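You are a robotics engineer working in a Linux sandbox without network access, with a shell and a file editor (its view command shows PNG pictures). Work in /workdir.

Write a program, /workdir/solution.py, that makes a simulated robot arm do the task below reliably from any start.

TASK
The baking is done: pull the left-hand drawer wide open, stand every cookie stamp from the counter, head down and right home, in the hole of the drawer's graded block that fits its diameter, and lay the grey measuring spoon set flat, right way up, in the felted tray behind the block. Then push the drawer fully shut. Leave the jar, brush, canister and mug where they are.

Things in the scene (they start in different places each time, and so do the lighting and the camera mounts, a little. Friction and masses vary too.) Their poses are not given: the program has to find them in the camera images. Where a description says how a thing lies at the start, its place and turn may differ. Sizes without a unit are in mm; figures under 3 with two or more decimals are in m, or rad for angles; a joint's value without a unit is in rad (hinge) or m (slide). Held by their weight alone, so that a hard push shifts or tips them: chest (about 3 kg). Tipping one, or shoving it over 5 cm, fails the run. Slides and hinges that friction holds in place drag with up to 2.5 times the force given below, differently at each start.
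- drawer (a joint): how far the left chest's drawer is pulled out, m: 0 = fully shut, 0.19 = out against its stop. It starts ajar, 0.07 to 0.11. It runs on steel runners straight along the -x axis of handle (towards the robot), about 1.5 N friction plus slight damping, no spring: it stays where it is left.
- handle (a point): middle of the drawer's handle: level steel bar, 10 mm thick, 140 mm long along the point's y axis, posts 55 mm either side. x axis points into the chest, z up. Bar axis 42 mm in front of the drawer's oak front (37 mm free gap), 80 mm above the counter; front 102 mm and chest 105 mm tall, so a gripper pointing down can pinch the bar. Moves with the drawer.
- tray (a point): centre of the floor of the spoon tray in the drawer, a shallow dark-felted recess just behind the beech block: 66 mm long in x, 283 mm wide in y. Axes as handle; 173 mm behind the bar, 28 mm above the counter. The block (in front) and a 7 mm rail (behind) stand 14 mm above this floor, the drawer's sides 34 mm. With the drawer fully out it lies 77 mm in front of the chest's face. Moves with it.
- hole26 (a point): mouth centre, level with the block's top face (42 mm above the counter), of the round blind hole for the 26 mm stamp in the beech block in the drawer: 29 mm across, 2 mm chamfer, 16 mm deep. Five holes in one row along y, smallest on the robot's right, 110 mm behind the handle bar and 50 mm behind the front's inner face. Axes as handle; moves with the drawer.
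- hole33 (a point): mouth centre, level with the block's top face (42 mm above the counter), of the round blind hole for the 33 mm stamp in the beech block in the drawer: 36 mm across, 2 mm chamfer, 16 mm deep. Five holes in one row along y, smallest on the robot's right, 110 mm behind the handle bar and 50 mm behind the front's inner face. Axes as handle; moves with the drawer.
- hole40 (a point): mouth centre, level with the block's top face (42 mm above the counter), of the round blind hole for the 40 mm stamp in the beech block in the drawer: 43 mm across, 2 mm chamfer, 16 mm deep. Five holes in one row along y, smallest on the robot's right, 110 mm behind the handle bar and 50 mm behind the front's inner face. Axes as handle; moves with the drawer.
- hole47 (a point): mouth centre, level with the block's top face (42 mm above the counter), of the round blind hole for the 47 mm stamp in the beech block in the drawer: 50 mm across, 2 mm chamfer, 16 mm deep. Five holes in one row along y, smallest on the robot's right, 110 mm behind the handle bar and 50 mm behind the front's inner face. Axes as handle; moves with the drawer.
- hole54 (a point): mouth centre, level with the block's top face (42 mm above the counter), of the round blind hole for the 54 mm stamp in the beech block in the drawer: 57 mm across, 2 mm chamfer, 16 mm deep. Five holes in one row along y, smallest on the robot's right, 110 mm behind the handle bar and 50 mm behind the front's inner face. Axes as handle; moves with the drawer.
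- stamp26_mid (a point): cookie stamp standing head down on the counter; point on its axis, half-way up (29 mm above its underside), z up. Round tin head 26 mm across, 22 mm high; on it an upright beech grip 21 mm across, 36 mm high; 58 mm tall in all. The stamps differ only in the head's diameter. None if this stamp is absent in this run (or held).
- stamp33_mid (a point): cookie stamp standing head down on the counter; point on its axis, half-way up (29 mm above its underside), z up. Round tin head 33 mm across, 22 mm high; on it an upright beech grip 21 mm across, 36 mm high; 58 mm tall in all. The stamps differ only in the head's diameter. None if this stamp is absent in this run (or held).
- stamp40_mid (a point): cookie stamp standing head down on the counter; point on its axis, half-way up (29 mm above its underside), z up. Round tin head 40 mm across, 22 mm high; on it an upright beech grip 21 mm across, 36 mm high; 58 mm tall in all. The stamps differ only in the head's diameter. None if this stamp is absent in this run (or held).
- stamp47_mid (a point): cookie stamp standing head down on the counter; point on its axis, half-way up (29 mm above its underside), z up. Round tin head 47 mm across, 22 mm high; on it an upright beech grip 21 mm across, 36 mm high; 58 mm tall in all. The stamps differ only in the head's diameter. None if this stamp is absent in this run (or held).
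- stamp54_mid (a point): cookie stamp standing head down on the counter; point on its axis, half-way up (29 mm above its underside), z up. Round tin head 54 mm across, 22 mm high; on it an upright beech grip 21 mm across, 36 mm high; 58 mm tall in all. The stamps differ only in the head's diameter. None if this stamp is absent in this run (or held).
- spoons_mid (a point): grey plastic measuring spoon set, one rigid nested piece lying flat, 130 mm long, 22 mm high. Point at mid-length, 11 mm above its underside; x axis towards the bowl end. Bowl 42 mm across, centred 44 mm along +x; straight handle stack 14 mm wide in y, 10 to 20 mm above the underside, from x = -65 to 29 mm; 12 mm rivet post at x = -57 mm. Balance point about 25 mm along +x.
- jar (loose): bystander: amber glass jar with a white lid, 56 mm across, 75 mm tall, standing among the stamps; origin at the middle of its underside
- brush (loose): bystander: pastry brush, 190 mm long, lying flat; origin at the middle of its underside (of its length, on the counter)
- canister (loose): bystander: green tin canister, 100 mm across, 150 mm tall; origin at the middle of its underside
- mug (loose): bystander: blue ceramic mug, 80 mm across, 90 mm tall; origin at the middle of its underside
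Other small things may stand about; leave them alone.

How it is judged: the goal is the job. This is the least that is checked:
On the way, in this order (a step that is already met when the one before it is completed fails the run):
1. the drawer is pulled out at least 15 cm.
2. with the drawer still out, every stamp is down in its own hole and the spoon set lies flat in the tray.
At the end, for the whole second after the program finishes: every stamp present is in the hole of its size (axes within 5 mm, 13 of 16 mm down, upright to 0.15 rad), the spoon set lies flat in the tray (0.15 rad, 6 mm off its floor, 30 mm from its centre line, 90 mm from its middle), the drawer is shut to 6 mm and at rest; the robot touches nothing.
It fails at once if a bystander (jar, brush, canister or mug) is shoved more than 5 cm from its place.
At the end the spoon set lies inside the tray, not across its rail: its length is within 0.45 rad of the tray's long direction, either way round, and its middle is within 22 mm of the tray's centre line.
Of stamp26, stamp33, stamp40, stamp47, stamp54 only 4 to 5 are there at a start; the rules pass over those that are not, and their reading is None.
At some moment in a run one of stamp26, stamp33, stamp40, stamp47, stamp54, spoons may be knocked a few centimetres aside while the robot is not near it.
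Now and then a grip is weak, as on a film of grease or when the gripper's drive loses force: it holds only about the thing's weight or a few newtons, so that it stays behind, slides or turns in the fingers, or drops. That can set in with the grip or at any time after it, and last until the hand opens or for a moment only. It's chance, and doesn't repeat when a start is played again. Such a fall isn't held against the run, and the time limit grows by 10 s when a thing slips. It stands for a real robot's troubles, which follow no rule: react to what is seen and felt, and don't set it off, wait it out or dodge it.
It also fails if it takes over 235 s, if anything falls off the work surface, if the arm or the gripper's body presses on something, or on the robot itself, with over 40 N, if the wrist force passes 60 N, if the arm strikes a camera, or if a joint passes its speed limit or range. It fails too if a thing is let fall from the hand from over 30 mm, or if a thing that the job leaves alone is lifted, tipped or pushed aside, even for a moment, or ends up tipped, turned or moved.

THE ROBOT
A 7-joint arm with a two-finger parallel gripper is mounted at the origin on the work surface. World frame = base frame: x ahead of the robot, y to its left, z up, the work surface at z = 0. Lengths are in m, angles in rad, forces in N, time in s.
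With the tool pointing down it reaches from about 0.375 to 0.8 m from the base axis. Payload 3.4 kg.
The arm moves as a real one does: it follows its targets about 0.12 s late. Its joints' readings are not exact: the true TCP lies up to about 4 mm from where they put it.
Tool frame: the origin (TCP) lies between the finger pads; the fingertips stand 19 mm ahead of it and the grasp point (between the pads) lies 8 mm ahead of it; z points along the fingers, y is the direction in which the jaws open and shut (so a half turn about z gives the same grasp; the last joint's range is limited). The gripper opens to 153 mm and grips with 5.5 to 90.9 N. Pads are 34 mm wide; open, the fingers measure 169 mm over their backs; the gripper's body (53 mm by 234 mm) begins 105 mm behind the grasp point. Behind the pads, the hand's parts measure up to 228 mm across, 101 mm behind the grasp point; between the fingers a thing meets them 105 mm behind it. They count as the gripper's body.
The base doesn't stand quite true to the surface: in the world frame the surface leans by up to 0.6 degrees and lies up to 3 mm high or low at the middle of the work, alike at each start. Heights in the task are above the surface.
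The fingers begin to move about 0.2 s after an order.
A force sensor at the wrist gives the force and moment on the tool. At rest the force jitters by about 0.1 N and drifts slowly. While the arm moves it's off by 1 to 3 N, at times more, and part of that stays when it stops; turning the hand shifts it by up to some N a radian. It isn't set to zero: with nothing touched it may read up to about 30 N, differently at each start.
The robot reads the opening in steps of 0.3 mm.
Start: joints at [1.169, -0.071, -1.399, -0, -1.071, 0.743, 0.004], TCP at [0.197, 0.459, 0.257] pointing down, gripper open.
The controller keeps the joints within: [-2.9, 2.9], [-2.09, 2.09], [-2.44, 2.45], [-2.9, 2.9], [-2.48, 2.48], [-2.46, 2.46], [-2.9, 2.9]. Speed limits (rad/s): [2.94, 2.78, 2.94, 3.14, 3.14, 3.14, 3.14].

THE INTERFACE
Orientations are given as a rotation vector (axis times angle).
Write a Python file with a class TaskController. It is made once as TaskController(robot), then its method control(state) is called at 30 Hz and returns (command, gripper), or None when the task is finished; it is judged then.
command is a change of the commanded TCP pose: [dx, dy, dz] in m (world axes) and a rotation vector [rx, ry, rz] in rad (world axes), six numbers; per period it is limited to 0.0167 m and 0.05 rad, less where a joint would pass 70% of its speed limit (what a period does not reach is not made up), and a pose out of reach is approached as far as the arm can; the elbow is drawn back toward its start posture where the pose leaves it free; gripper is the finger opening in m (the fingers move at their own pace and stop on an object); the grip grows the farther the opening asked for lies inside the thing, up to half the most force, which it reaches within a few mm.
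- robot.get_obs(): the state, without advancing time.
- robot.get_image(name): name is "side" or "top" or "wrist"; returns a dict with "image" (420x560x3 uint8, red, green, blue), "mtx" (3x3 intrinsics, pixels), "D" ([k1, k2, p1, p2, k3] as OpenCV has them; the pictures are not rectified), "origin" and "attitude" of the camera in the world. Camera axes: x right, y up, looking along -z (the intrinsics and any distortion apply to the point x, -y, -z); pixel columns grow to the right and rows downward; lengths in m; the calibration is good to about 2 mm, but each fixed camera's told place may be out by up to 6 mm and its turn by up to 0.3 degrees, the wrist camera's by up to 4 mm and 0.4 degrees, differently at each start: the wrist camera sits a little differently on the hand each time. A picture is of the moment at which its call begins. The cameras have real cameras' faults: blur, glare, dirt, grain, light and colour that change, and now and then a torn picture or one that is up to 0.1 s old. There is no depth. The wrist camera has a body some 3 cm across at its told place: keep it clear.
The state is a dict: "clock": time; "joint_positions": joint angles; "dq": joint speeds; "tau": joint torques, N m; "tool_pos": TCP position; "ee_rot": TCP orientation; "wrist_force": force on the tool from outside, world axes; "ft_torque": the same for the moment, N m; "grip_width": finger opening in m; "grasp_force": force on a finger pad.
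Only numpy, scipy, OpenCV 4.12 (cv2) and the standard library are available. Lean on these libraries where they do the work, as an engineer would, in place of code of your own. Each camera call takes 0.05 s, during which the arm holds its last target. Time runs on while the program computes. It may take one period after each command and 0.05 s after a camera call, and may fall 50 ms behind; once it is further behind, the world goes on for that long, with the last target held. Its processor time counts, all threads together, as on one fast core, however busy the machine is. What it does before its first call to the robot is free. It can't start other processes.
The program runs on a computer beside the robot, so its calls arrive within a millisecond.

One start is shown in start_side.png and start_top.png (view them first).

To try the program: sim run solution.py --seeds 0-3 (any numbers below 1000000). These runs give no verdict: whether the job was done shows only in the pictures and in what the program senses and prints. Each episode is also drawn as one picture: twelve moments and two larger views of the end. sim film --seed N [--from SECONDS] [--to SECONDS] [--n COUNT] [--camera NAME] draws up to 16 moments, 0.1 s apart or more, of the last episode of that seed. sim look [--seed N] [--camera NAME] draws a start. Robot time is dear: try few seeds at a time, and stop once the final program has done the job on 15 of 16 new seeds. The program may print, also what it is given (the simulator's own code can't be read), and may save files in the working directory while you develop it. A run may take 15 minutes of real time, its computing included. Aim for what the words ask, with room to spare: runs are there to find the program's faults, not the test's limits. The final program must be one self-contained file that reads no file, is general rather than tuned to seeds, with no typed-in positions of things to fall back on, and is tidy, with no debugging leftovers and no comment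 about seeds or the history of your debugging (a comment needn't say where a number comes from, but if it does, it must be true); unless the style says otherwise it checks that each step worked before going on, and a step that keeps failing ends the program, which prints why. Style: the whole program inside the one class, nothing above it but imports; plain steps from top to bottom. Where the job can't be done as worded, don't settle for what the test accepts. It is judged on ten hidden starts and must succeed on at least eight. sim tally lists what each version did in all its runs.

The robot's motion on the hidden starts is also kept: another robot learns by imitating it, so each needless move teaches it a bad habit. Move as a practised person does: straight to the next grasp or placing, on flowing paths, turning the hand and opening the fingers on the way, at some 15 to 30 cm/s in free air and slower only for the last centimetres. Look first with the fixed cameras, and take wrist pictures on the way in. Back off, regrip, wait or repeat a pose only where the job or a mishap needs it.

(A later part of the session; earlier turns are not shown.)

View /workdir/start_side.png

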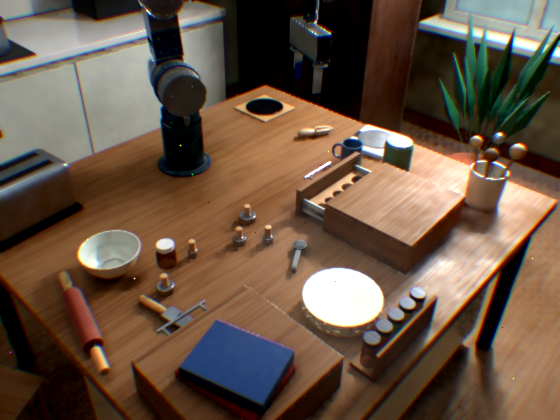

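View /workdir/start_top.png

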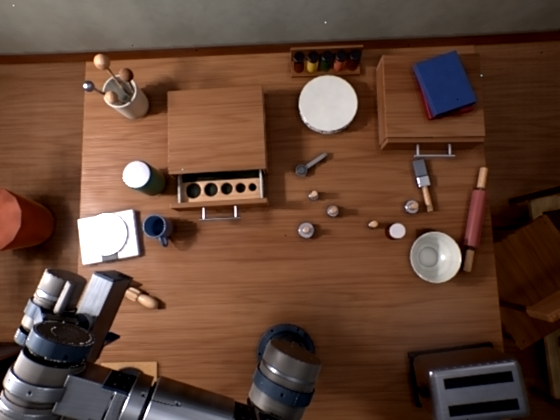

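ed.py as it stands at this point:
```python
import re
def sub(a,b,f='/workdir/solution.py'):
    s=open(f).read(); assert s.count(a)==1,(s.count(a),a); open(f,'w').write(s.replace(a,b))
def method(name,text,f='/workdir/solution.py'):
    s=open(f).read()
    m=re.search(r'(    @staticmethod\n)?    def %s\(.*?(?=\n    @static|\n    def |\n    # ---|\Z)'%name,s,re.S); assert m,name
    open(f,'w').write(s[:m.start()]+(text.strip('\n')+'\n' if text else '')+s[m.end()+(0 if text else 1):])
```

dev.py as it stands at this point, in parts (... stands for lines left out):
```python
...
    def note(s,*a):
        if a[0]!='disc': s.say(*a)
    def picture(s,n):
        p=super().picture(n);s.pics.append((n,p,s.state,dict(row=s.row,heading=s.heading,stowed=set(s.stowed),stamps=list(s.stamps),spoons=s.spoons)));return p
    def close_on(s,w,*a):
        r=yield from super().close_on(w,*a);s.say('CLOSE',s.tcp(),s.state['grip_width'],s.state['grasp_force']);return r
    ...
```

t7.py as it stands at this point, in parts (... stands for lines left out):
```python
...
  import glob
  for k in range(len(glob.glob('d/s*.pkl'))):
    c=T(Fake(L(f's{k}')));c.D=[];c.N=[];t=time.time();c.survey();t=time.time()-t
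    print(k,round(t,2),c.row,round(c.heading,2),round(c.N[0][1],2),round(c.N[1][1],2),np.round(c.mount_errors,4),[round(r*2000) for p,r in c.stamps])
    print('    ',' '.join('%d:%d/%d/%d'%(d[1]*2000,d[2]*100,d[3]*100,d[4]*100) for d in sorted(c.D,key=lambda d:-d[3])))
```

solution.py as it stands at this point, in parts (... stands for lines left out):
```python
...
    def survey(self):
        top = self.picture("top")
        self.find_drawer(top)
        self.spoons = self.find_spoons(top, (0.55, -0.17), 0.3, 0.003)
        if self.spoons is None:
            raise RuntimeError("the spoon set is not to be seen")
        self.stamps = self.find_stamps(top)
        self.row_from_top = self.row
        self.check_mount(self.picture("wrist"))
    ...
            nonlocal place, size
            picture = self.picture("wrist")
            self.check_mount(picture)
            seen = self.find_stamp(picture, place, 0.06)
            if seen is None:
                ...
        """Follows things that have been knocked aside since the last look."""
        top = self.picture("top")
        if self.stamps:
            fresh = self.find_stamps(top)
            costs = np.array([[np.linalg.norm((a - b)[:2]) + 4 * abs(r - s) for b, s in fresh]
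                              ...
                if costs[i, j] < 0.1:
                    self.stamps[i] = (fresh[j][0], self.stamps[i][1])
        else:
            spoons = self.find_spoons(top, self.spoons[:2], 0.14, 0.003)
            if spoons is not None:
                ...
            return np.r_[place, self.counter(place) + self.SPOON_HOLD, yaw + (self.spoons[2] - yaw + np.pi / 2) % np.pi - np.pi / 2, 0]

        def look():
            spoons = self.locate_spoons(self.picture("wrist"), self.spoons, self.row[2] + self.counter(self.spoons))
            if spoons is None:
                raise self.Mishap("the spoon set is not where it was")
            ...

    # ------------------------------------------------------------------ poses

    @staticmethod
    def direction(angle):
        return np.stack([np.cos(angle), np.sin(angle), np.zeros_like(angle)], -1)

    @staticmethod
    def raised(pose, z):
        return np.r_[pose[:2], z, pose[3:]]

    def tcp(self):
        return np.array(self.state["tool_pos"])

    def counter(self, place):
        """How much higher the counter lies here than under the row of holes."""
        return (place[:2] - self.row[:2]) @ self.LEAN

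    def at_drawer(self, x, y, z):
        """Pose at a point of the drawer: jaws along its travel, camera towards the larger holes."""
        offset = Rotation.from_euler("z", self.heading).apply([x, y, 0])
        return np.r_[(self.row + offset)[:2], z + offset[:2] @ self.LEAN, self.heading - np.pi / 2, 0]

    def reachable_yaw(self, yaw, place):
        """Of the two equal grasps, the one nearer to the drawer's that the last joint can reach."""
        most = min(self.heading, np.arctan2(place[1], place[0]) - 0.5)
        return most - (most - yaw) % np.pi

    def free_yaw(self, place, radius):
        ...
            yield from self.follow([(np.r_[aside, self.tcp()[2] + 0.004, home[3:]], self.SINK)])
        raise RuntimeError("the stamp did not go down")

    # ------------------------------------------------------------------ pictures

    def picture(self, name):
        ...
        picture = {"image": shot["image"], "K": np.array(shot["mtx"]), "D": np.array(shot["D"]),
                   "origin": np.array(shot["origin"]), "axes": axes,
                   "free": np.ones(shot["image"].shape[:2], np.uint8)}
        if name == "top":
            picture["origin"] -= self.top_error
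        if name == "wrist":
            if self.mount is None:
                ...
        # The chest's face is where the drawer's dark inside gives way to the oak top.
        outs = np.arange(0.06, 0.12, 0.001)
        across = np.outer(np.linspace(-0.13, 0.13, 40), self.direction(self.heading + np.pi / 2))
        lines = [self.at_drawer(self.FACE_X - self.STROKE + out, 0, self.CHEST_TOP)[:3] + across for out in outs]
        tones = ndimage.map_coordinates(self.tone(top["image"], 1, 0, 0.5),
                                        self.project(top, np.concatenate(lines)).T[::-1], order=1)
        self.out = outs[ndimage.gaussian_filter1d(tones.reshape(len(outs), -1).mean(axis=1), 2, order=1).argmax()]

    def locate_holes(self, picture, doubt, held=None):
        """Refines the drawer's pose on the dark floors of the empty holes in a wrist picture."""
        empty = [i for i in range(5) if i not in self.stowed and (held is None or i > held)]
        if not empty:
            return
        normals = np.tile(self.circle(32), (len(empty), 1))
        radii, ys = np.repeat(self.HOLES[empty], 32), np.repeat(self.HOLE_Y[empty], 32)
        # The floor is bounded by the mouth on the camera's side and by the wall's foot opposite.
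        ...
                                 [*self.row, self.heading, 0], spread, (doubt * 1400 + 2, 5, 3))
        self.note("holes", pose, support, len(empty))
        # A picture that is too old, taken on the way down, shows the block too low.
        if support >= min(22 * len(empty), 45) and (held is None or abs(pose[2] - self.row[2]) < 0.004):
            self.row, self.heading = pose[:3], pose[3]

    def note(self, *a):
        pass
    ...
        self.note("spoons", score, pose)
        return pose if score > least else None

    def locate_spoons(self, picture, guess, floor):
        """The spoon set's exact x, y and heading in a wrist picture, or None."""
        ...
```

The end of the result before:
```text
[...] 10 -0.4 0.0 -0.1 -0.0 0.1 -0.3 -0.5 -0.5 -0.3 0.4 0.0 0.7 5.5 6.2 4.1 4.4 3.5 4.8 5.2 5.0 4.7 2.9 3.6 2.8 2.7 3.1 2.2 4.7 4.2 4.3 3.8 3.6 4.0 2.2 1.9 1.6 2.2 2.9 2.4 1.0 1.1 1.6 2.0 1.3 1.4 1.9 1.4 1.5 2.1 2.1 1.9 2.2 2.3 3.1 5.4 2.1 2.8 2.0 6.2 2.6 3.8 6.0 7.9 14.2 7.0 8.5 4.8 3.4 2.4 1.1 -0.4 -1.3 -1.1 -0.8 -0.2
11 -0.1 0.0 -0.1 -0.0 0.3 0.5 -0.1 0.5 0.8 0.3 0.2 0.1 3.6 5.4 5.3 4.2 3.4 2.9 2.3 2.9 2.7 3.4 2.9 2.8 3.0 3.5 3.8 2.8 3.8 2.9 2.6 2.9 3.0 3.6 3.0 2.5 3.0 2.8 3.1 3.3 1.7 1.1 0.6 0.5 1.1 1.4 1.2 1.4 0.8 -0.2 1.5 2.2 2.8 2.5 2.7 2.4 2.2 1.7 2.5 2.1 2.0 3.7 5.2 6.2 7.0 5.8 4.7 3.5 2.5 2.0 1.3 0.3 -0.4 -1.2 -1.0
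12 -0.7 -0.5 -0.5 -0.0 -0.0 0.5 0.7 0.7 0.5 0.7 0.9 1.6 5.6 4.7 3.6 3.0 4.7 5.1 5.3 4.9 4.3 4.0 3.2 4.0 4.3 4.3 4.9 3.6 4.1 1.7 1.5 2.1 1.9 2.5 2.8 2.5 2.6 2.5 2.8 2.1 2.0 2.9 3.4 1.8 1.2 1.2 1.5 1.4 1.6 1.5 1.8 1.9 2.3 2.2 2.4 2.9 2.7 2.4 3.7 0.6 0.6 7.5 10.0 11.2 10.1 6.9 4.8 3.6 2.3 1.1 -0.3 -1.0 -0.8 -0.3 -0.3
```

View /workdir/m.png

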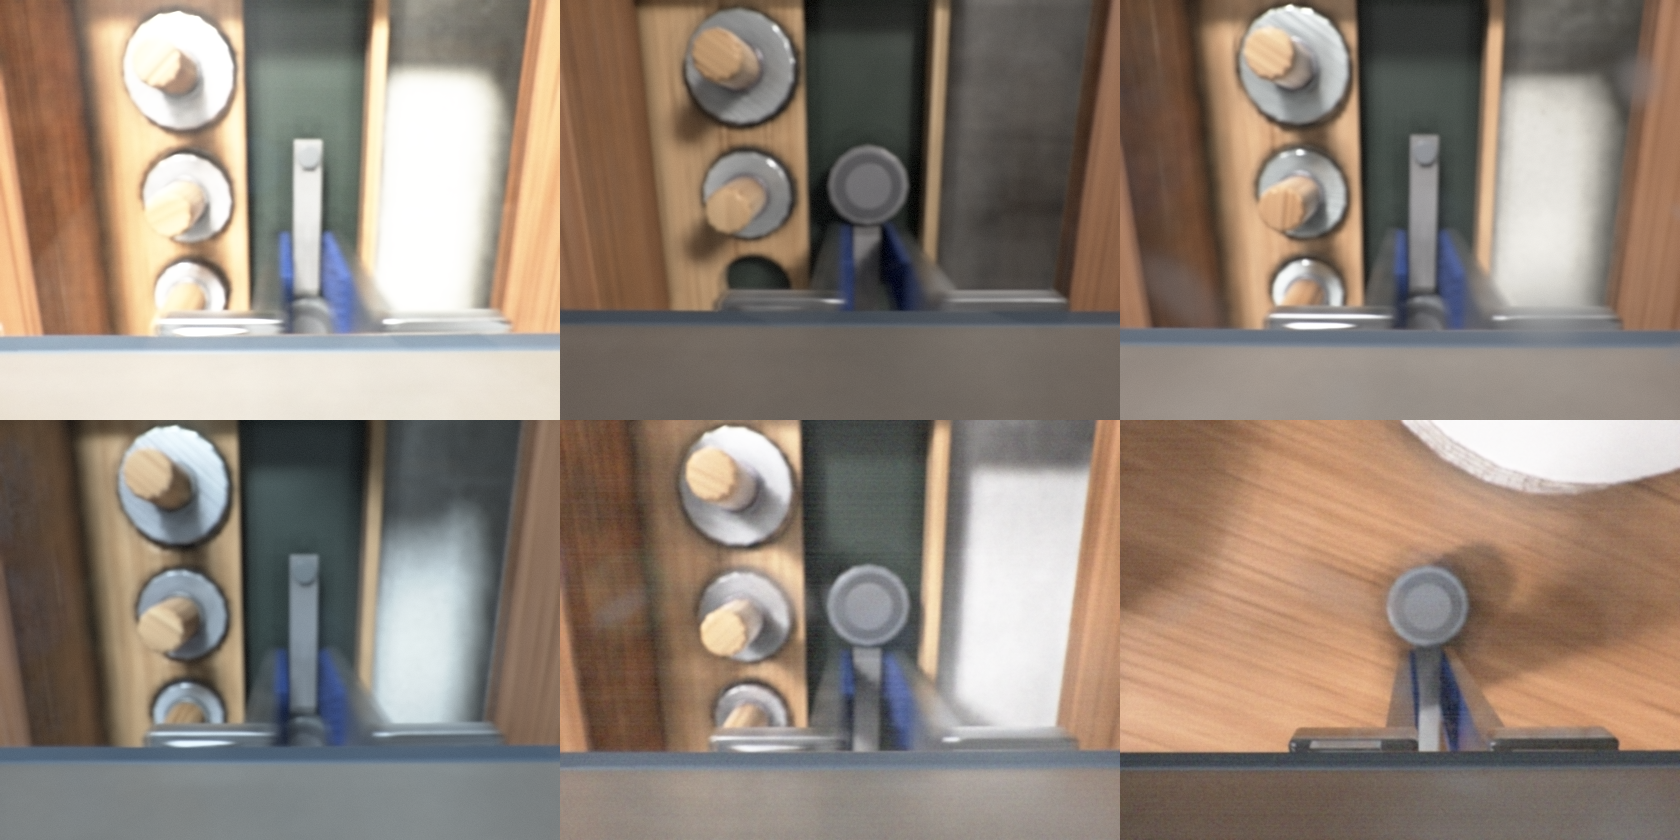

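```bash
cd /workdir; cp solution.py old1.py; python3 - <<'E'
s=open('solution.py').read()
j=s.index('    # ------------------------------------------------------------------ pictures')
head='''from dataclasses import dataclass

import cv2
import numpy as np
from scipy import fft, ndimage
from scipy.optimize import least_squares, linear_sum_assignment
from scipy.spatial.transform import Rotation


class TaskController:
    """Opens the drawer, stows the cookie stamps and the spoon set, and shuts the drawer.

    The job is a generator: every `yield` hands one command to the robot.
    A pose of the hand is x, y, z, yaw, and tilt about the jaws' axis.
    """

    DT = 1 / 30
    UP = np.array([0.0, 0.0, 1.0])
    TRIES = 6

    # Stamps: head radii, heights of the head's top and of the grip's top, and the grip's radius.
    HEADS = np.array([26, 33, 40, 47, 54]) / 2000
    HEAD_TOP, STAMP_TOP, GRIP_RADIUS = 0.022, 0.058, 0.0105

    # Drawer: x and y count from the middle of the row of holes, heights from the counter.
    HOLES = HEADS + 0.0015
    HOLE_Y = np.array([-0.113, -0.0705, -0.021, 0.0355, 0.099])
    BLOCK_TOP, HOLE_FLOOR = 0.042, 0.026
    TRAY_X, TRAY_FLOOR = 0.063, 0.028
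    BAR_X, BAR_Z, STROKE = -0.110, 0.080, 0.19
    FACE_X, CHEST_TOP, HALF_WIDTH = 0.140, 0.105, 0.167

    # Hand: TCP heights above a thing's underside and above the counter, openings, speeds.
    STAMP_HOLD, SPOON_HOLD = 0.047, 0.024
    TRAVEL_Z, CARRY_Z, LOOK_Z = 0.17, 0.18, 0.142
    STAMP_OPENING, SPOON_OPENING, BAR_OPENING = 0.046, 0.038, 0.040
    CRUISE, RISE, SINK, CREEP = 0.30, 0.20, 0.13, 0.028

    # The robot's cell, measured by touch: the counter's rise per metre along x and y,
    # and the force sensor's height above the TCP.
    LEAN = np.array([-0.004, 0.006])
    SENSOR_HEIGHT = 0.22

    class Mishap(Exception):
        """A step went wrong in a way that another try may mend."""

    @dataclass
    class Stamp:
        place: np.ndarray   # x, y, and the height above the counter of what it stands on
        radius: float
        size: int = None    # number of its hole, once the wrist camera has measured it

    def __init__(self, robot):
        cv2.setNumThreads(1)
        self.robot = robot
        self.state = robot.get_obs()
        self.rotation = Rotation.from_rotvec(self.state["ee_rot"])
        x_axis = self.rotation.apply([1, 0, 0])
        self.pose = np.r_[self.tcp(), np.arctan2(x_axis[1], x_axis[0]), 0.0]
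        self.step = np.zeros(5)
        self.opening = self.state["grip_width"]
        self.wrenches = []            # the latest wrist forces and moments
        self.mount = None             # told pose of the wrist camera in the tool frame
        self.mount_errors = []        # how far the wrist camera misplaces things along the jaws
        self.top_error = None         # how far the top camera misplaces things
        self.row = None               # the drawer: middle of the row of holes, at counter height
        self.row_out = None           # the same point with the drawer against its stop
        self.heading = 0.0            # direction into the chest
        self.stamps = []              # still to be stowed
        self.stowed = set()           # numbers of the holes that are filled
        self.spoons = None            # x, y, heading
        self.spoon_floor = 0.0        # height of what the spoon set lies on
        self.jar = None
        self.clutter = None           # points that the fingers keep away from
        self.steps = self.job()

    def control(self, state):
        self.state = state
        self.wrenches = self.wrenches[-5:] + [np.r_[state["wrist_force"], state["ft_torque"]]]
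        try:
            return next(self.steps, None)
        except RuntimeError as why:
            print(f"Stopped at {state['clock']:.1f} s: {why}.")
            return None

    # ------------------------------------------------------------------ the job

    def job(self):
        self.survey()
        yield from self.retry(self.open_drawer, self.let_go, "the drawer does not open")
        while self.stamps:
            # Smallest first: the empty holes then stay in the wrist camera's view.
            self.stamps.sort(key=lambda stamp: stamp.radius)
            yield from self.retry(self.stow_stamp, self.recover_stamp, "a stamp does not get into its hole")
        if len(self.stowed) < 4:
            raise RuntimeError(f"only {len(self.stowed)} stamps were found")
        yield from self.retry(self.stow_spoons, self.recover_spoons, "the spoon set does not get into the tray")
        yield from self.retry(self.shut_drawer, self.back_off, "the drawer does not shut")
        print(f"Done: {len(self.stowed)} stamps and the spoon set are in the shut drawer.")

    def retry(self, step, recover, complaint):
        """Repeats a step until it works, or until its recovery returns True: nothing is left to do."""
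        for _ in range(self.TRIES):
            try:
                return (yield from step())
            except self.Mishap as mishap:
                print(f"{self.state['clock']:.1f} s: {mishap}.")
            yield from self.brake()
            if (yield from recover()):
                return None
        raise RuntimeError(complaint)

    def survey(self):
        top = self.picture("top")
        self.find_drawer(top)
        self.spoons = self.find_spoons(top, (0.55, -0.17), 0.3)
        if self.spoons is None:
            raise RuntimeError("the spoon set is not to be seen")
        self.find_bystanders(top)
        self.stamps = self.find_stamps(top)
        self.check_mount(self.picture("wrist"))

    def open_drawer(self):
        def bar():
            return self.at_drawer(self.BAR_X, 0, self.BAR_Z + 0.006)

        def look():
            expected = self.row
            if self.locate_holes(self.picture("wrist"), 0.012) and self.top_error is None:
                self.correct_top((expected - self.row) * [1, 1, 0])
            return bar()

        self.opening = self.BAR_OPENING
        yield from self.reach(bar(), look, headroom=0.025)
        yield from self.close_on(0.010, "the handle")

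        inward = self.direction(self.heading)
        start, width = self.tcp(), self.state["grip_width"]
        yield from self.slide(-inward, (self.row - self.row_out) @ inward, 0.012)
        # A weak grip lets the bar stay behind by half of what the fingers give.
        self.row = self.row + inward * ((self.tcp() - start) @ inward + (self.state["grip_width"] - width) / 2)
        yield from self.release(0.034)
        self.locate_holes(self.picture("wrist"), 0.006)
        if (self.row - self.row_out) @ inward > 0.012:
            raise self.Mishap("the drawer did not come out to its stop")
        self.row_out = self.row

    def stow_stamp(self):
        stamp = self.stamps[0]
        yaw, room = self.free_yaw(stamp)
        headroom = 0.02 if room < 0.012 else 0.0

        def grasp():
            return np.r_[stamp.place[:2], self.counter(stamp.place) + stamp.place[2] + self.STAMP_HOLD, yaw, 0]

        def look_at_stamp():
            picture = self.picture("wrist")
            self.check_mount(picture)
            seen = self.locate_stamp(picture, stamp.place, 0.06, stamp.size)
            if seen is None:
                raise self.Mishap("the stamp is not where it was")
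            stamp.place, stamp.radius, stamp.size = seen.place, seen.radius, seen.size
            return grasp()

        # Pick it up, noting where it sits between the pads.
        self.opening = self.STAMP_OPENING if room > 0.006 else self.STAMP_OPENING - 0.012
        yield from self.reach(grasp(), look_at_stamp, headroom)
        self.opening = 0.0
        yield from self.wait(0.1)
        again = self.locate_stamp(self.picture("wrist"), stamp.place, 0.008, stamp.size) or stamp
        yield from self.close_on(2 * self.GRIP_RADIUS, "the stamp")
        # An old picture and glare both draw a stamp towards the camera, so the farther sighting counts.
        along_pads = max((seen.place - self.tcp()) @ self.direction(yaw) for seen in (stamp, again))
        hold = self.tcp()[2] - self.counter(stamp.place) - stamp.place[2]

        def home():
            return self.at_drawer(0, self.HOLE_Y[stamp.size] + along_pads, self.HOLE_FLOOR + hold)

        def look_at_holes():
            self.locate_holes(self.picture("wrist"), 0.003, stamp.size)
            return home()

        # Carry it over its hole, lower it in and let go.
        yield from self.carry(home(), 0.025, look_at_holes, headroom)
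        yield from self.seat(home())
        self.stowed.add(stamp.size)
        self.stamps.pop(0)
        yield from self.release(0.040, self.look_again)

    def seat(self, home):
        """Lowers a stamp to the floor of its hole, feeling around for the mouth if it meets the rim."""
        along, across = self.direction(self.heading + np.pi / 2)[:2], self.direction(self.heading)[:2]
        touch = yield from self.lower(home[2])
        side = 1 if touch is None else -np.sign(touch @ along)
        for y, x in ((1, 0), (-1, 0), (2, 0), (-2, 0), (0, 1), (0, -1), (3, 0), (-3, 0)):
            if self.tcp()[2] < home[2] + 0.005:
                return
            self.note("tap", touch, self.tcp()[2] - home[2])
            if (yield from self.feel_along(home[:2] + 0.003 * (side * y * along + x * across))):
                # It is between the hole's walls already, having slid down in the fingers.
                yield from self.follow([(self.raised(home, self.pose[2]), self.CREEP)])
                yield from self.lower(home[2])
                return
            yield from self.lower(home[2])
        if self.tcp()[2] > home[2] + 0.005:
            yield from self.put_back(self.pose[2] - self.BLOCK_TOP)
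            raise self.Mishap("the stamp did not find its hole")

    def put_back(self, hold):
        """Stands the stamp where it came from, to be taken anew."""
        stamp = self.stamps[0]
        pose = np.r_[stamp.place[:2], self.counter(stamp.place) + stamp.place[2] + hold, self.free_yaw(stamp)[0], 0]
        yield from self.carry(pose, 0.02)
        yield from self.lower(pose[2] - 0.012)

    def stow_spoons(self):
        def grasp():
            # Across the handle, as near to the balance point as the bowl allows.
            place = self.spoons[:2] + 0.002 * self.direction(self.spoons[2])[:2]
            turn = (self.spoons[2] - yaw + np.pi / 2) % np.pi - np.pi / 2
            return np.r_[place, self.counter(place) + self.spoon_floor + self.SPOON_HOLD, yaw + turn, 0]

        def look():
            spoons = self.locate_spoons(self.picture("wrist"), self.spoons, self.spoon_floor, 0.13)
            if spoons is None:
                raise self.Mishap("the spoon set is not where it was")
            self.spoons = spoons
            return grasp()

        yaw = self.reachable_yaw(self.spoons[2], self.spoons)
        self.opening = self.SPOON_OPENING
        yield from self.reach(grasp(), look)
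        yield from self.close_on(0.014, "the spoon set")
        hold = self.tcp()[2] - self.counter(self.spoons) - self.spoon_floor
        to_bowl = np.sign(np.cos(self.spoons[2] - self.pose[3])) * self.direction(self.heading - np.pi / 2)

        home = self.at_drawer(self.TRAY_X, 0, self.TRAY_FLOOR + hold)
        yield from self.carry(home, 0.008)
        yield from self.lower(home[2])
        if self.tcp()[2] > home[2] + 0.006:
            yield from self.lay_flat(home, to_bowl)
        yield from self.release(0.034)
        if not self.spoons_in_tray(self.picture("wrist")):
            raise self.Mishap("the spoon set does not lie right in the tray")

    def lay_flat(self, home, to_bowl):
        """The spoon set has turned in the fingers and rests on its bowl: swings the handle down about it."""
        self.opening = self.state["grip_width"] - 0.0005
        yield from self.wait(0.3)
        length, start = 0.06, self.pose[:3]
        first = np.arcsin(min((self.tcp()[2] - home[2]) / length, 1))
        zero = np.median(self.wrenches, axis=0)
        for angle in np.arange(first, 0, -0.02):
            if self.wrenches[-1][2] - zero[2] > 12:
                break
            pos = start - to_bowl * length * (np.cos(angle) - np.cos(first))
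            yield self.command(np.r_[pos[:2], home[2] + length * np.sin(angle), home[3:]])

    def shut_drawer(self):
        inward = self.direction(self.heading)
        gap = 0.013
        yield from self.reach(self.at_drawer(self.BAR_X - 0.015 - gap, 0, self.BAR_Z + 0.006), opening=0.004)
        start = self.tcp()
        shut = yield from self.slide(inward, gap + self.STROKE - (self.row - self.row_out) @ inward, 0.005)
        self.row = self.row + inward * max((self.tcp() - start) @ inward - gap, 0)
        self.note("pushed", (self.row - self.row_out) @ inward)
        if not shut:
            raise self.Mishap("the drawer did not meet the chest where it should")
        yield from self.back_off()

    def back_off(self):
        clear = self.pose - np.r_[0.025 * self.direction(self.heading), 0, 0]
        yield from self.follow([(clear, self.SINK), (self.raised(clear, 0.14), self.RISE)])

    # ------------------------------------------------------------------ keeping track of things

    def correct_top(self, error):
        """Takes the top camera's error, known once the wrist camera has seen the drawer, out of all it saw."""
        self.top_error = error
        for stamp in self.stamps:
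            stamp.place = stamp.place - error
        self.spoons, self.jar, self.clutter = self.spoons - error, self.jar - error, self.clutter - error[:2]
        self.row_out = self.row_out - error

    def look_again(self):
        """Follows things that have been knocked aside, and picks up a stamp that was overlooked."""
        top = self.picture("top")
        if not self.stamps:
            spoons = self.find_spoons(top, self.spoons, 0.14)
            self.spoons = self.spoons if spoons is None else spoons
        fresh = self.find_stamps(top) if len(self.stowed) < 5 else []
        if not self.stamps or not fresh and len(self.stowed) == 5:
            self.stamps = fresh
        elif fresh:
            costs = np.array([[np.linalg.norm(old.place - new.place) + 4 * abs(old.radius - new.radius)
                               for new in fresh] for old in self.stamps])
            for i, j in zip(*linear_sum_assignment(np.minimum(costs, 0.1))):
                if costs[i, j] < 0.1:
                    self.stamps[i].place = fresh[j].place

    def let_go(self):
        yield from self.release(max(self.state["grip_width"], self.BAR_OPENING))

    def lookouts(self):
        """Wrist pictures for finding a lost thing: from here, from higher up, and from over the drawer."""
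        def spread_fingers():
            if self.tcp()[2] > 0.14:
                self.opening = 0.14

        yield [self.let_go()]
        yield [self.follow([(self.raised(self.pose, 0.22), self.RISE)], spread_fingers), self.wait(0.3)]
        yield [self.follow([(self.at_drawer(0.04, 0.02, 0.22), self.CRUISE)]), self.wait(0.15)]

    def recover_stamp(self):
        """Finds the stamp again. True if there turns out to be none."""
        stamp = self.stamps[0]
        for moves in self.lookouts():
            for move in moves:
                yield from move
            picture = self.picture("wrist")
            for floor in (0.0, self.HOLE_FLOOR, self.BLOCK_TOP):
                seen = self.locate_stamp(picture, np.r_[self.tcp()[:2], floor], 0.15, stamp.size)
                if seen is not None and abs(self.support(seen.place, seen.radius) - floor) < 0.005:
                    seen.place[2] = self.support(seen.place, seen.radius)
                    self.stamps[0] = seen
                    return False
        self.picture("side")
        for seen in self.find_stamps(self.picture("top")):
            if all(np.linalg.norm(seen.place - other.place) > 0.02 for other in self.stamps):
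                stamp.place = seen.place
                return False
        if stamp.size is not None:
            raise RuntimeError("a stamp is lost")
        self.stamps.pop(0)
        return True

    def recover_spoons(self):
        """Finds the spoon set again. True if it lies right in the tray."""
        for moves in self.lookouts():
            for move in moves:
                yield from move
            picture = self.picture("wrist")
            if self.spoons_in_tray(picture):
                return True
            for floor in (0.0, self.TRAY_FLOOR):
                spoons = self.locate_spoons(picture, self.tcp(), floor, 0.18)
                if spoons is not None and (self.support(spoons, 0.021) > 0) == (floor > 0):
                    self.spoons, self.spoon_floor = spoons, floor
                    return False
        self.spoons, self.spoon_floor = self.find_spoons(self.picture("top"), (0.55, -0.17), 0.3), 0.0
        if self.spoons is None:
            raise RuntimeError("the spoon set is lost")
        return False

    # ------------------------------------------------------------------ places and poses

    @staticmethod
    def direction(angle):
        return np.stack([np.cos(angle), np.sin(angle), np.zeros_like(angle)], -1)

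    @staticmethod
    def raised(pose, z):
        return np.r_[pose[:2], z, pose[3:]]

    @staticmethod
    def axes(angle):
        """The x and y axes, as columns, of a frame turned by this angle."""
        return Rotation.from_euler("z", angle).as_matrix()[:2, :2]

    def tcp(self):
        return np.array(self.state["tool_pos"])

    def counter(self, place):
        """How much higher the counter lies here than under the row of holes."""
        return (place[:2] - self.row[:2]) @ self.LEAN

    def at_drawer(self, x, y, z):
        """Pose at a point of the drawer: jaws along its travel, camera towards the larger holes."""
        place = self.row[:2] + self.axes(self.heading) @ [x, y]
        return np.r_[place, z + self.counter(place), self.heading - np.pi / 2, 0]

    def in_drawer(self, place):
        """A place's x and y in the drawer's frame."""
        return (place[:2] - self.row[:2]) @ self.axes(self.heading)

    def support(self, place, radius):
        """The height on which a round thing rests at this place."""
        x, y = self.in_drawer(place)
        if abs(y) > 0.15 or not -0.05 < x < self.FACE_X:
            return 0.0
        if (np.hypot(x, y - self.HOLE_Y) + radius < self.HOLES + 0.003).any():
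            return self.HOLE_FLOOR
        return self.BLOCK_TOP if x < 0.03 else self.TRAY_FLOOR

    def reachable_yaw(self, yaw, place):
        """Of the two equal grasps, the one nearer to the drawer's that the last joint can reach."""
        most = min(self.heading, np.arctan2(place[1], place[0]) - 0.5)
        return most - (most - yaw) % np.pi

    def obstacles(self):
        """Points on everything that the fingers could strike when they take the next stamp."""
        ring = self.circle(24)[:, :2]
        drawer = [(x, y) for x in (-0.068, -0.05, self.FACE_X) for y in np.arange(-1, 1.01, 0.02) * self.HALF_WIDTH]
        drawer += [(x, y) for x in np.arange(-0.05, self.FACE_X, 0.003) for y in (-0.152, -0.142, 0.142, 0.152)]
        drawer += [(x, -self.HALF_WIDTH) for x in np.r_[-0.068:-0.049:0.003, self.FACE_X:0.3:0.003]]
        drawer += [point for size in self.stowed for point in 0.012 * ring + [0, self.HOLE_Y[size]]]
        return np.concatenate([self.row[:2] + drawer @ self.axes(self.heading).T, self.clutter,
                               self.jar[:2] + 0.029 * ring,
                               *[other.place[:2] + 0.012 * ring for other in self.stamps[1:]]])

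    def free_yaw(self, stamp):
        """The grasp that turns the hand least while the fingers clear the neighbours, and their room."""
        near = self.obstacles() - stamp.place[:2]
        near = near[np.linalg.norm(near, axis=1) > stamp.radius]
        options = []
        for turn in np.linspace(-np.pi / 2, np.pi / 2, 25):
            yaw = self.reachable_yaw(self.heading - np.pi / 2 + turn, stamp.place)
            beyond = abs(near @ self.axes(yaw)) - [0.017, self.STAMP_OPENING / 2 + 0.012]
            room = (np.linalg.norm(np.maximum(beyond, 0), axis=1) + np.minimum(beyond.max(axis=1), 0)).min()
            options.append((min(room, 0.012) - 0.002 * abs(yaw - self.heading + np.pi / 2), yaw, room))
        self.note("yaw", *max(options)[1:])
        return max(options)[1:]

    # ------------------------------------------------------------------ moving

    def command(self, pose):
        """One period's order towards a pose, within what the robot accepts."""
        step = pose - self.pose
        self.step = step / max(1, np.linalg.norm(step[:3]) / 0.016, np.linalg.norm(step[3:]) / 0.048)
        self.pose = self.pose + self.step
        before, self.rotation = self.rotation, Rotation.from_euler("ZXY", [self.pose[3], np.pi, self.pose[4]])
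        return np.r_[self.step[:3], (self.rotation * before.inv()).as_rotvec()], self.opening

    def wait(self, seconds):
        for _ in range(round(seconds / self.DT)):
            yield self.command(self.pose)

    def brake(self):
        while abs(self.step).max() > 0.0005:
            yield self.command(self.pose + 0.7 * self.step)

    def recoil(self):
        """Takes the pressure off something that the hand has come down on."""
        yield self.command(self.raised(self.pose, self.tcp()[2] + 0.002))
        yield from self.wait(0.25)

    def follow(self, legs, watch=None):
        """Runs through (pose, speed) legs without stopping between them.

        The path is averaged over one period of the arm's ringing, which also rounds its corners.
        watch() is called every period: it may return a new last pose, or True to break off.
        """
        poses = np.array([self.pose] + [pose for pose, _ in legs])
        spans = [max(np.linalg.norm(leg[:3]) / speed, np.linalg.norm(leg[3:]) / 1.2, 1e-3)
                 for leg, (_, speed) in zip(np.diff(poses, axis=0), legs)]
        times = np.arange(-0.3, sum(spans) + 0.31, 0.01)
        path = np.stack([np.interp(times, np.r_[0, np.cumsum(spans)], axis) for axis in poses.T], 1)
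        for width in (49, 11):
            path = ndimage.uniform_filter1d(path, width, axis=0, mode="nearest")
        times += self.state["clock"] - times[0] - self.DT
        while True:
            now = self.state["clock"]
            yield self.command(np.array([np.interp(now, times, axis) for axis in path.T]))
            if now >= times[-1] and np.allclose(self.pose, path[-1]):
                return
            news = watch() if watch else None
            if news is True:
                return
            if news is not None:
                share = np.clip((times - now) / np.clip(times[-1] - now, 0.1, 0.55), 0, 1)
                path += np.outer(share ** 2 * (3 - 2 * share), news - path[-1])

    def over(self, goal, height):
        """The legs that rise clear of everything and cross to above the goal."""
        if np.linalg.norm((goal - self.pose)[:2]) < 0.015 and abs(goal - self.pose)[3:].max() < 0.2:
            height = max(self.pose[2], goal[2] + 0.07)
        legs = [(self.raised(goal, height), self.CRUISE)]
        if self.pose[2] < height - 0.01:
            legs.insert(0, (self.raised(self.pose, height), self.RISE))
        return legs

    def come_down(self, legs, look, look_z, watch):
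        """Follows legs that end in a descent, letting look() correct the last pose on the way down.

        Returns False if the hand came down on something.
        """
        goal, zero, pressed = legs[-1][0], None, False

        def guard():
            nonlocal zero, pressed
            if zero is not None:
                pressed = self.wrenches[-1][2] - zero[2] > 8
                return pressed or watch(True)
            if self.tcp()[2] < look_z and self.step[2] < -1e-4 and np.linalg.norm((self.tcp() - goal[:3])[:2]) < 0.02:
                zero = np.median(self.wrenches, axis=0)
                exact = look() if look else goal
                if np.linalg.norm((exact - goal)[:3]) > 0.025 or abs(exact[3] - goal[3]) > 0.3:
                    raise self.Mishap("the thing has moved")
                return exact
            return watch(False)

        yield from self.follow(legs, guard)
        if pressed:
            yield from self.recoil()
        return not pressed

    def reach(self, goal, look=None, headroom=0.0, opening=None):
        """Takes the empty hand to a grasp, setting the fingers once they are clear."""
        def watch(_):
            if opening is not None and self.tcp()[2] > 0.11:
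                self.opening = opening

        legs = self.over(goal, self.TRAVEL_Z + headroom) + [(goal, self.SINK)]
        if not (yield from self.come_down(legs, look, self.LOOK_Z + headroom, watch)):
            raise self.Mishap("the fingers landed on something")

    def carry(self, home, above, look=None, headroom=0.0):
        """Takes the load to just above its place, arriving slowly."""
        def watch(descending):
            self.check_load()
            return True if descending and self.pose[2] < home[2] + above else None

        legs = self.over(home, self.CARRY_Z + headroom)
        legs += [(self.raised(home, home[2] + above + 0.008), self.SINK), (home, self.CREEP)]
        yield from self.come_down(legs, look, 0.15, watch)

    def check_load(self):
        if self.state["grip_width"] < 0.008:
            raise self.Mishap("the load slipped out of the fingers")

    def lower(self, z):
        """Lowers the load to this TCP height, giving way to sideways forces.

        If it touches down before, returns where the touch is, seen from the tool's axis.
        """
        zero = np.median(self.wrenches, axis=0)
        for _ in range(150):
            self.check_load()
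            wrench = np.mean(self.wrenches[-2:], axis=0) - zero
            if wrench[2] > 2.5:
                yield self.command(self.raised(self.pose, self.tcp()[2]))
                yield from self.wait(0.1 if self.tcp()[2] > z + 0.005 else 0)
                force, moment = np.split(np.mean(self.wrenches[-3:], axis=0) - zero, 2)
                moment -= np.cross([0, 0, -self.SENSOR_HEIGHT - self.STAMP_HOLD], force)
                self.note("touch", self.tcp()[2] - z)
                return np.array([-moment[1], moment[0]]) / max(force[2], 2.5)
            if self.tcp()[2] < z + 0.001:
                break
            give = 0.0001 * (wrench[:2] - np.clip(wrench[:2], -1.5, 1.5))
            sink = np.clip(5 * (self.pose[2] - z), 0.008, self.CREEP)
            yield self.command(self.pose + np.r_[give, -sink * self.DT, 0, 0])
        return None

    def feel_along(self, place):
        """Lifts the load a little and shifts it gently. True if it meets a wall on the way."""
        yield self.command(self.raised(self.pose, self.tcp()[2] + 0.0035))
        yield from self.wait(0.35)
        zero = np.median(self.wrenches[-3:], axis=0)
        start = self.pose[:2]
        distance = np.linalg.norm(place - start) + 1e-6
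        for gone in np.arange(0, distance + 0.003, 0.0005):
            self.check_load()
            if (np.mean(self.wrenches[-2:], axis=0) - zero)[:2] @ (start - place) > 2.5 * distance:
                return True
            yield self.command(np.r_[start + (place - start) * min(gone / distance, 1), self.pose[2:]])
        return False

    def close_on(self, width, thing):
        """Shuts the fingers and checks that they hold something of about this width."""
        self.opening = 0.0
        for _ in range(24):
            yield from self.wait(self.DT)
            if self.state["grasp_force"] > 20:
                break
        yield from self.wait(self.DT)
        if abs(self.state["grip_width"] - width) > 0.004:
            raise self.Mishap(f"the fingers missed {thing}")

    def release(self, opening, meanwhile=None):
        self.opening = opening
        yield from self.wait(self.DT)
        if meanwhile is not None:
            meanwhile()
        for _ in range(30):
            if self.state["grip_width"] > opening - 0.008:
                break
            yield from self.wait(self.DT)

    def slide(self, way, distance, doubt):
        """Moves the drawer briskly, then gently up to a stop about this far away. True if it met one there.

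        The chest itself slides under a few newtons more, so the stop is felt as a small rise of the drag.
        """
        start, zero, speed, drags = self.pose[:3], np.median(self.wrenches, axis=0), 0.0, []
        for _ in range(300):
            force = (self.wrenches[-1] - zero)[:3]
            drags.append(-force @ way)
            rise = min(drags[-3:]) - min(np.median(drags[-20:]), 5.5)
            left = distance - (self.tcp() - start) @ way
            if rise > (2.5 if left < doubt else 10.0):
                yield self.command(self.pose + np.r_[way * ((self.tcp() - self.pose[:3]) @ way), 0, 0])
                return left < doubt
            if left < -doubt - 0.006:
                break
            free = distance - doubt - 0.003 - (self.pose[:3] - start) @ way
            speed = min(speed + 0.012, 0.18, np.sqrt(self.CREEP ** 2 + 0.6 * max(free, 0)))
            sideways = force + drags[-1] * way
            give = 0.00005 * (sideways - np.clip(sideways, -3, 3))
            yield self.command(self.pose + np.r_[way * speed * self.DT + give, 0, 0])
        return False

'''
open('solution.py','w').write(head+s[j:])
from ed import *
sub('''        if name == "top":
''','''        if name == "top" and self.top_error is not None:
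''')
sub('''        lines = [self.at_drawer(self.FACE_X - self.STROKE + out, 0, self.CHEST_TOP)[:3] + across for out in outs]''','''        lines = [self.at_drawer(self.FACE_X - self.STROKE + out, 0, self.CHEST_TOP)[:3] + across for out in outs]''')
sub('''        self.out = outs[ndimage.gaussian_filter1d(tones.reshape(len(outs), -1).mean(axis=1), 2, order=1).argmax()]
''','''        out = outs[ndimage.gaussian_filter1d(tones.reshape(len(outs), -1).mean(axis=1), 2, order=1).argmax()]
        self.row_out = self.row - (self.STROKE - out) * self.direction(self.heading)
''')
sub('''        if not empty:
            return
''','''        if not empty:
            return False
''')
sub('''        if support >= min(22 * len(empty), 45) and (held is None or abs(pose[2] - self.row[2]) < 0.004):
            self.row, self.heading = pose[:3], pose[3]
''','''        if support < min(22 * len(empty), 45) or (held is not None and abs(pose[2] - self.row[2]) > 0.004):
            return False
        self.row, self.heading = pose[:3], pose[3]
        return True
''')
method('find_spoons','''
    def find_spoons(self, top, centre, half):
        """The spoon set's x, y and heading in a square of the top picture, or None."""
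        score, pose = self.search(top, centre, 0.02, half, 0.003, (-1, 1),
                                  *self.spoon_outline(), np.arange(0, 2 * np.pi, 0.13))
        self.note("spoons", score, pose)
        return pose if score > 0.72 else None
''')
method('locate_spoons','''
    def locate_spoons(self, picture, near, floor, half):
        """The spoon set's exact x, y and heading in a wrist picture, or None."""
        blend = (1, 0) if floor else (-1, 1)    # lighter than the felt, greyer than the counter
        z = self.row[2] + self.counter(near) + floor
        points, normals = self.spoon_outline()
        score, guess = self.search(picture, near, z + 0.02, half, 0.0025, blend,
                                   points, normals, np.arange(0, 2 * np.pi, 0.13))

        def outline(p):
            turn = Rotation.from_euler("z", p[2])
            return turn.apply(points) + [p[0], p[1], z], turn.apply(np.cross(self.UP, normals))

        pose, support = self.fit(picture, self.tone(picture["image"], *blend), outline,
                                 guess, [0.005, 0.005, 0.1], (7, 4))
        self.note("spoonfit", score, pose, support)
        return pose if score > 0.7 and support >= 20 else None

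    def spoons_in_tray(self, picture):
        """True if a wrist picture shows the spoon set lying along the tray."""
        z = self.row[2] + self.TRAY_FLOOR + 0.02
        headings = self.heading + np.add.outer([-np.pi / 2, np.pi / 2], np.arange(-0.3, 0.31, 0.06)).ravel()
        score, pose = self.search(picture, self.at_drawer(self.TRAY_X, 0, 0), z, 0.14, 0.002, (1, 0),
                                  *self.spoon_outline(), headings, lambda x, y: (abs(x - self.TRAY_X) < 0.016) & (abs(y) < 0.075))
        self.note("tray", score, self.in_drawer(pose))
        return score > 0.7
''')
method('match','''
    @staticmethod
    def match(field, free, outlines, step):
        """For each outline (points, normals) and cell, how well it agrees with the slopes there (1 at best).

        Up to half of an outline may be hidden without lowering its score.
        """
        margin = int(max(abs(points[:, :2]).max() for points, _ in outlines) / step) + 1
        shape = [fft.next_fast_len(len(field) + margin)] * 2
        spectra = [fft.fft2(layer.astype(np.complex64), shape) for layer in (field, free)]

        def correlate(spectrum, points, weights):
            template = np.zeros(shape, np.complex64)
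            np.add.at(template, tuple(np.rint(points[:, 1::-1] / step).astype(int).T), weights / len(points))
            return fft.ifft2(spectrum * fft.fft2(template).conj()).real[:len(field), :len(field)]

        scores = np.array([correlate(spectra[0], points, normals @ [1, 1j, 0]) for points, normals in outlines])
        if free.all():
            return scores
        return scores / np.maximum([correlate(spectra[1], points, 1.0) for points, _ in outlines], 0.5)
''')
method('search','''
    def search(self, picture, centre, z, half, step, blend, points, normals, headings, allowed=None):
        """The best score, and x, y and heading, of a level outline within a square.

        allowed(x, y) narrows the search to a part of the drawer.
        """
        image, free, corner = self.plan_view(picture, centre, z, half, step)
        turns = [Rotation.from_euler("z", heading) for heading in headings]
        scores = self.match(self.slopes(self.tone(image, *blend), free), free,
                            [(turn.apply(points), turn.apply(normals)) for turn in turns], step)
        places = corner + step * np.indices(free.shape).T
        scores *= abs(places - centre[:2]).max(axis=2) < half - 0.5 * abs(points[:, :2]).max()
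        if allowed is not None:
            scores *= allowed(*np.moveaxis((places - self.row[:2]) @ self.axes(self.heading), 2, 0))
        k, i, j = np.unravel_index(scores.argmax(), scores.shape)
        return scores.max(), np.r_[places[i, j], headings[k]]
''')
method('find_stamps','''
    def find_discs(self, top):
        """Round things that stand free on the counter: (place, radius, how mottled) of each."""
        step = 0.0025
        image, free, corner = self.plan_view(top, (0.5, -0.22), 0.035, 0.3, step)
        tone = self.tone(image, -0.5, 1, 1.0)
        ring, radii = self.circle(64), np.arange(0.0125, 0.031, 0.00175)
        scores = self.match(self.slopes(tone, free), free, [(ring * radius, ring) for radius in radii], step)
        best = scores.max(axis=0)
        discs = []
        for i, j in np.argwhere((best == ndimage.maximum_filter(best, 15)) & (best > 0.72)):
            place, radius = np.r_[corner + step * np.array([j, i]), 0], radii[scores[:, i, j].argmax()]
            if self.from_spoons(place[None, :2])[0] < 0.018 or self.in_drawer(place)[1] > -self.HALF_WIDTH:
                continue
            # Unlike an end of the brush, a free-standing thing has wood all around it.
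            inside, outside = (ndimage.map_coordinates(tone, (ring[:, 1::-1] * r / step + [i, j]).T, order=1)
                               for r in (radius - 0.006, radius + 0.009))
            contrast = np.median(inside) - ndimage.uniform_filter1d(outside, 5, mode="wrap")
            apart = np.clip(contrast.min() / max(np.median(contrast), 0.02), -1, 1)
            patch = cv2.blur(cv2.getRectSubPix(image, (11, 11), (float(j), float(i))).astype(float), (3, 3))
            mottle = patch.std(axis=(0, 1)).max() / (patch.mean() + 1)
            if best[i, j] + 0.3 * apart > (0.96 if mottle > 0.07 else 1.1):
                discs.append((place, radius, mottle))
        return discs

    def from_spoons(self, points):
        """Distances of points from the spoon set's centre line."""
        local = (points - self.spoons[:2]) @ self.axes(self.spoons[2])
        return np.hypot(local[:, 0] - np.clip(local[:, 0], -0.06, 0.044), local[:, 1])

    def find_bystanders(self, top):
        """Notes the jar, whose lid is the plainest large disc, and all else that is pale and stays put."""
        discs = self.find_discs(top)
        large = [disc for disc in discs if disc[1] > 0.025]
        if not large:
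            raise RuntimeError("the jar is not to be seen")
        self.jar = min(large, key=lambda disc: disc[2])[0]
        step = 0.0025
        image, _, corner = self.plan_view(top, (0.5, -0.22), 0.05, 0.3, step)
        grey = self.tone(image, -1, 1)
        lid = grey[tuple(np.rint((self.jar[:2] - corner) / step).astype(int)[::-1])]
        pale = corner + step * np.argwhere(ndimage.binary_opening(grey > (lid + np.median(grey)) / 2))[:, ::-1]
        pale = pale[self.from_spoons(pale) > 0.033]
        for place, radius, _ in discs:
            pale = pale[np.linalg.norm(pale - place[:2], axis=1) > radius + 0.014]
        self.clutter = pale

    def find_stamps(self, top):
        """The stamps that the top picture shows standing on the counter."""
        return [self.Stamp(place, radius) for place, radius, _ in self.find_discs(top)
                if np.linalg.norm(place - self.jar) > 0.025]
''')
method('find_stamp','''
    def locate_stamp(self, picture, near, doubt, size=None):
        """The next stamp, standing within `doubt` of a place in a wrist picture, or None."""
        step = 0.001 if doubt < 0.1 else 0.0015
        base = self.row[2] + self.counter(near) + near[2]
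        z = base + self.HEAD_TOP
        ring = self.circle(72)
        tone = self.tone(picture["image"], -1, 1)

        def shown(place, radius):
            """Normals of the part of the head's rim that the grip, leaning away from the camera, leaves in view."""
            rise = (self.STAMP_TOP - self.HEAD_TOP) / (picture["origin"][2] - base - self.STAMP_TOP)
            lean = np.r_[(place[:2] - picture["origin"][:2]) * rise, 0]
            return ring[np.linalg.norm(ring * radius - lean, axis=1) > self.GRIP_RADIUS * (1 + rise) + 0.003]

        def tone_at(points):
            return np.median(ndimage.map_coordinates(tone, self.project(picture, points).T[::-1], order=1))

        sizes = [i for i in range(5) if i not in self.stowed] if size is None else [size]
        image, free, corner = self.plan_view(picture, near, z, doubt + 0.03, step)
        scores = self.match(self.slopes(self.tone(image, -1, 1), free), free,
                            [(shown(near, r) * r, shown(near, r)) for r in self.HEADS[sizes]], step)
        places = corner + step * np.indices(free.shape).T
        away = np.linalg.norm(places - near[:2], axis=2)
        best = scores.max(axis=0) * (away < doubt)
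        others = [other.place for other in self.stamps[1:]] + [self.jar]
        others += [self.at_drawer(0, self.HOLE_Y[i], 0) for i in self.stowed]
        for other in others:
            best *= np.linalg.norm(places - other[:2], axis=2) > 0.018
        peaks = np.argwhere((best == ndimage.maximum_filter(best, 15)) & (best > 0.6))
        for i, j in sorted(peaks, key=lambda cell: away[tuple(cell)] - best[tuple(cell)])[:4]:
            radius = self.HEADS[sizes[scores[:, i, j].argmax()]]
            normals = shown(places[i, j], radius)
            head, support = self.fit(picture, tone, lambda p: (normals * p[2] + [*p[:2], z], np.cross(self.UP, normals)),
                                     [*places[i, j], radius], [0.003, 0.003, 0.002 if doubt > 0.01 else 0.0005], (5, 3))
            # Blur makes a head look a little larger. Of all that is round, only a stamp has wood in the middle.
            measured = int(abs(self.HEADS + 0.0005 - head[2]).argmin())
            wood = (tone_at(normals * (radius - 0.002) + [*head[:2], z])
                    - tone_at(ring * 0.004 + [*head[:2], base + self.STAMP_TOP]))
            self.note("stamp", best[i, j], measured, head, support, wood)
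            if support >= 15 and measured in sizes and wood > 0.02:
                return self.Stamp(np.r_[head[:2], near[2]], self.HEADS[measured], measured)
        return None
''')
E
sed -i 's/stamps=list(s.stamps)/stamps=[(a.place,a.radius,a.size) for a in s.stamps]/' dev.py
sed -i 's/for p,r in c.stamps/for r in [a.radius for a in c.stamps]/; /sorted(c.D/d' t7.py; python3 t7.py
```

```text
0 0.6 [0.535 0.164 0.   ] -0.06 0.96 0.91 [0.0007] [28, 42, 56, 32, 50]
1 0.35 [0.607 0.179 0.   ] -0.06 0.98 0.93 [0.0015] [36, 56, 50, 42]
2 0.36 [0.619 0.212 0.   ] 0.02 0.98 0.93 [0.0016] [46, 25, 56, 42]
3 0.36 [0.595 0.251 0.   ] -0.04 0.98 0.86 [] [36, 50, 56, 25]
4 0.35 [0.619 0.137 0.   ] 0.06 0.97 0.92 [0.0033] [56, 32, 36, 46, 25]
5 0.25 [0.613 0.194 0.   ] -0.02 0.87 0.93 [-0.0001] [56, 32, 25, 46]
6 0.23 [0.532 0.209 0.   ] -0.0 0.97 0.89 [0.0007] [56, 46, 36, 25, 42]
7 0.25 [0.61  0.152 0.   ] 0.04 0.99 0.92 [0.0028] [50, 36, 56, 42]
8 0.25 [0.574 0.26  0.   ] -0.02 0.98 0.94 [0.0024] [50, 56, 28, 28, 42]
9 0.24 [0.643 0.137 0.   ] 0.04 0.95 0.88 [-0.0009] [28, 42, 32, 56]
10 0.36 [0.583 0.131 0.   ] -0.04 0.99 0.94 [0.0042] [56, 25, 32, 42]
11 0.41 [0.568 0.2   0.   ] -0.04 1.0 0.92 [-0.0006] [25, 46, 28, 56]
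12 0.38 [0.58  0.197 0.   ] -0.04 0.96 0.9 [0.0013] [36, 50, 56, 25, 42]
13 0.22 [0.589 0.233 0.   ] -0.06 0.95 0.94 [0.0046] [46, 36, 25, 42]
14 0.22 [0.544 0.176 0.   ] -0.02 0.98 0.91 [-0.0014] [56, 25, 32, 42]
15 0.23 [0.613 0.194 0.   ] 0.04 0.94 0.93 [0.0001] [42, 46, 56, 25]
16 0.24 [0.589 0.191 0.   ] -0.02 0.98 0.88 [0.0013] [25, 56, 50, 42]
17 0.25 [0.523 0.191 0.   ] -0.0 0.98 0.94 [0.0023] [56, 42, 25, 50]
18 0.24 [0.535 0.23  0.   ] -0.04 0.96 0.94 [0.0004] [25, 39, 56, 25]
19 0.24 [0.64  0.191 0.   ] -0.04 0.98 0.93 [0.0036] [25, 50, 32, 39]
20 0.23 [0.61  0.179 0.   ] 0.02 0.98 0.93 [0.0014] [50, 56, 32, 42]
21 0.25 [0.646 0.167 0.   ] -0.04 0.99 0.95 [0.0011] [39, 46, 53, 32]
22 0.3 [0.574 0.203 0.   ] 0.02 0.98 0.95 [0.001] [42, 56, 25, 32]
23 0.27 [0.58  0.206 0.   ] -0.04 0.99 0.93 [0.0011] [42, 25, 50, 56]
```

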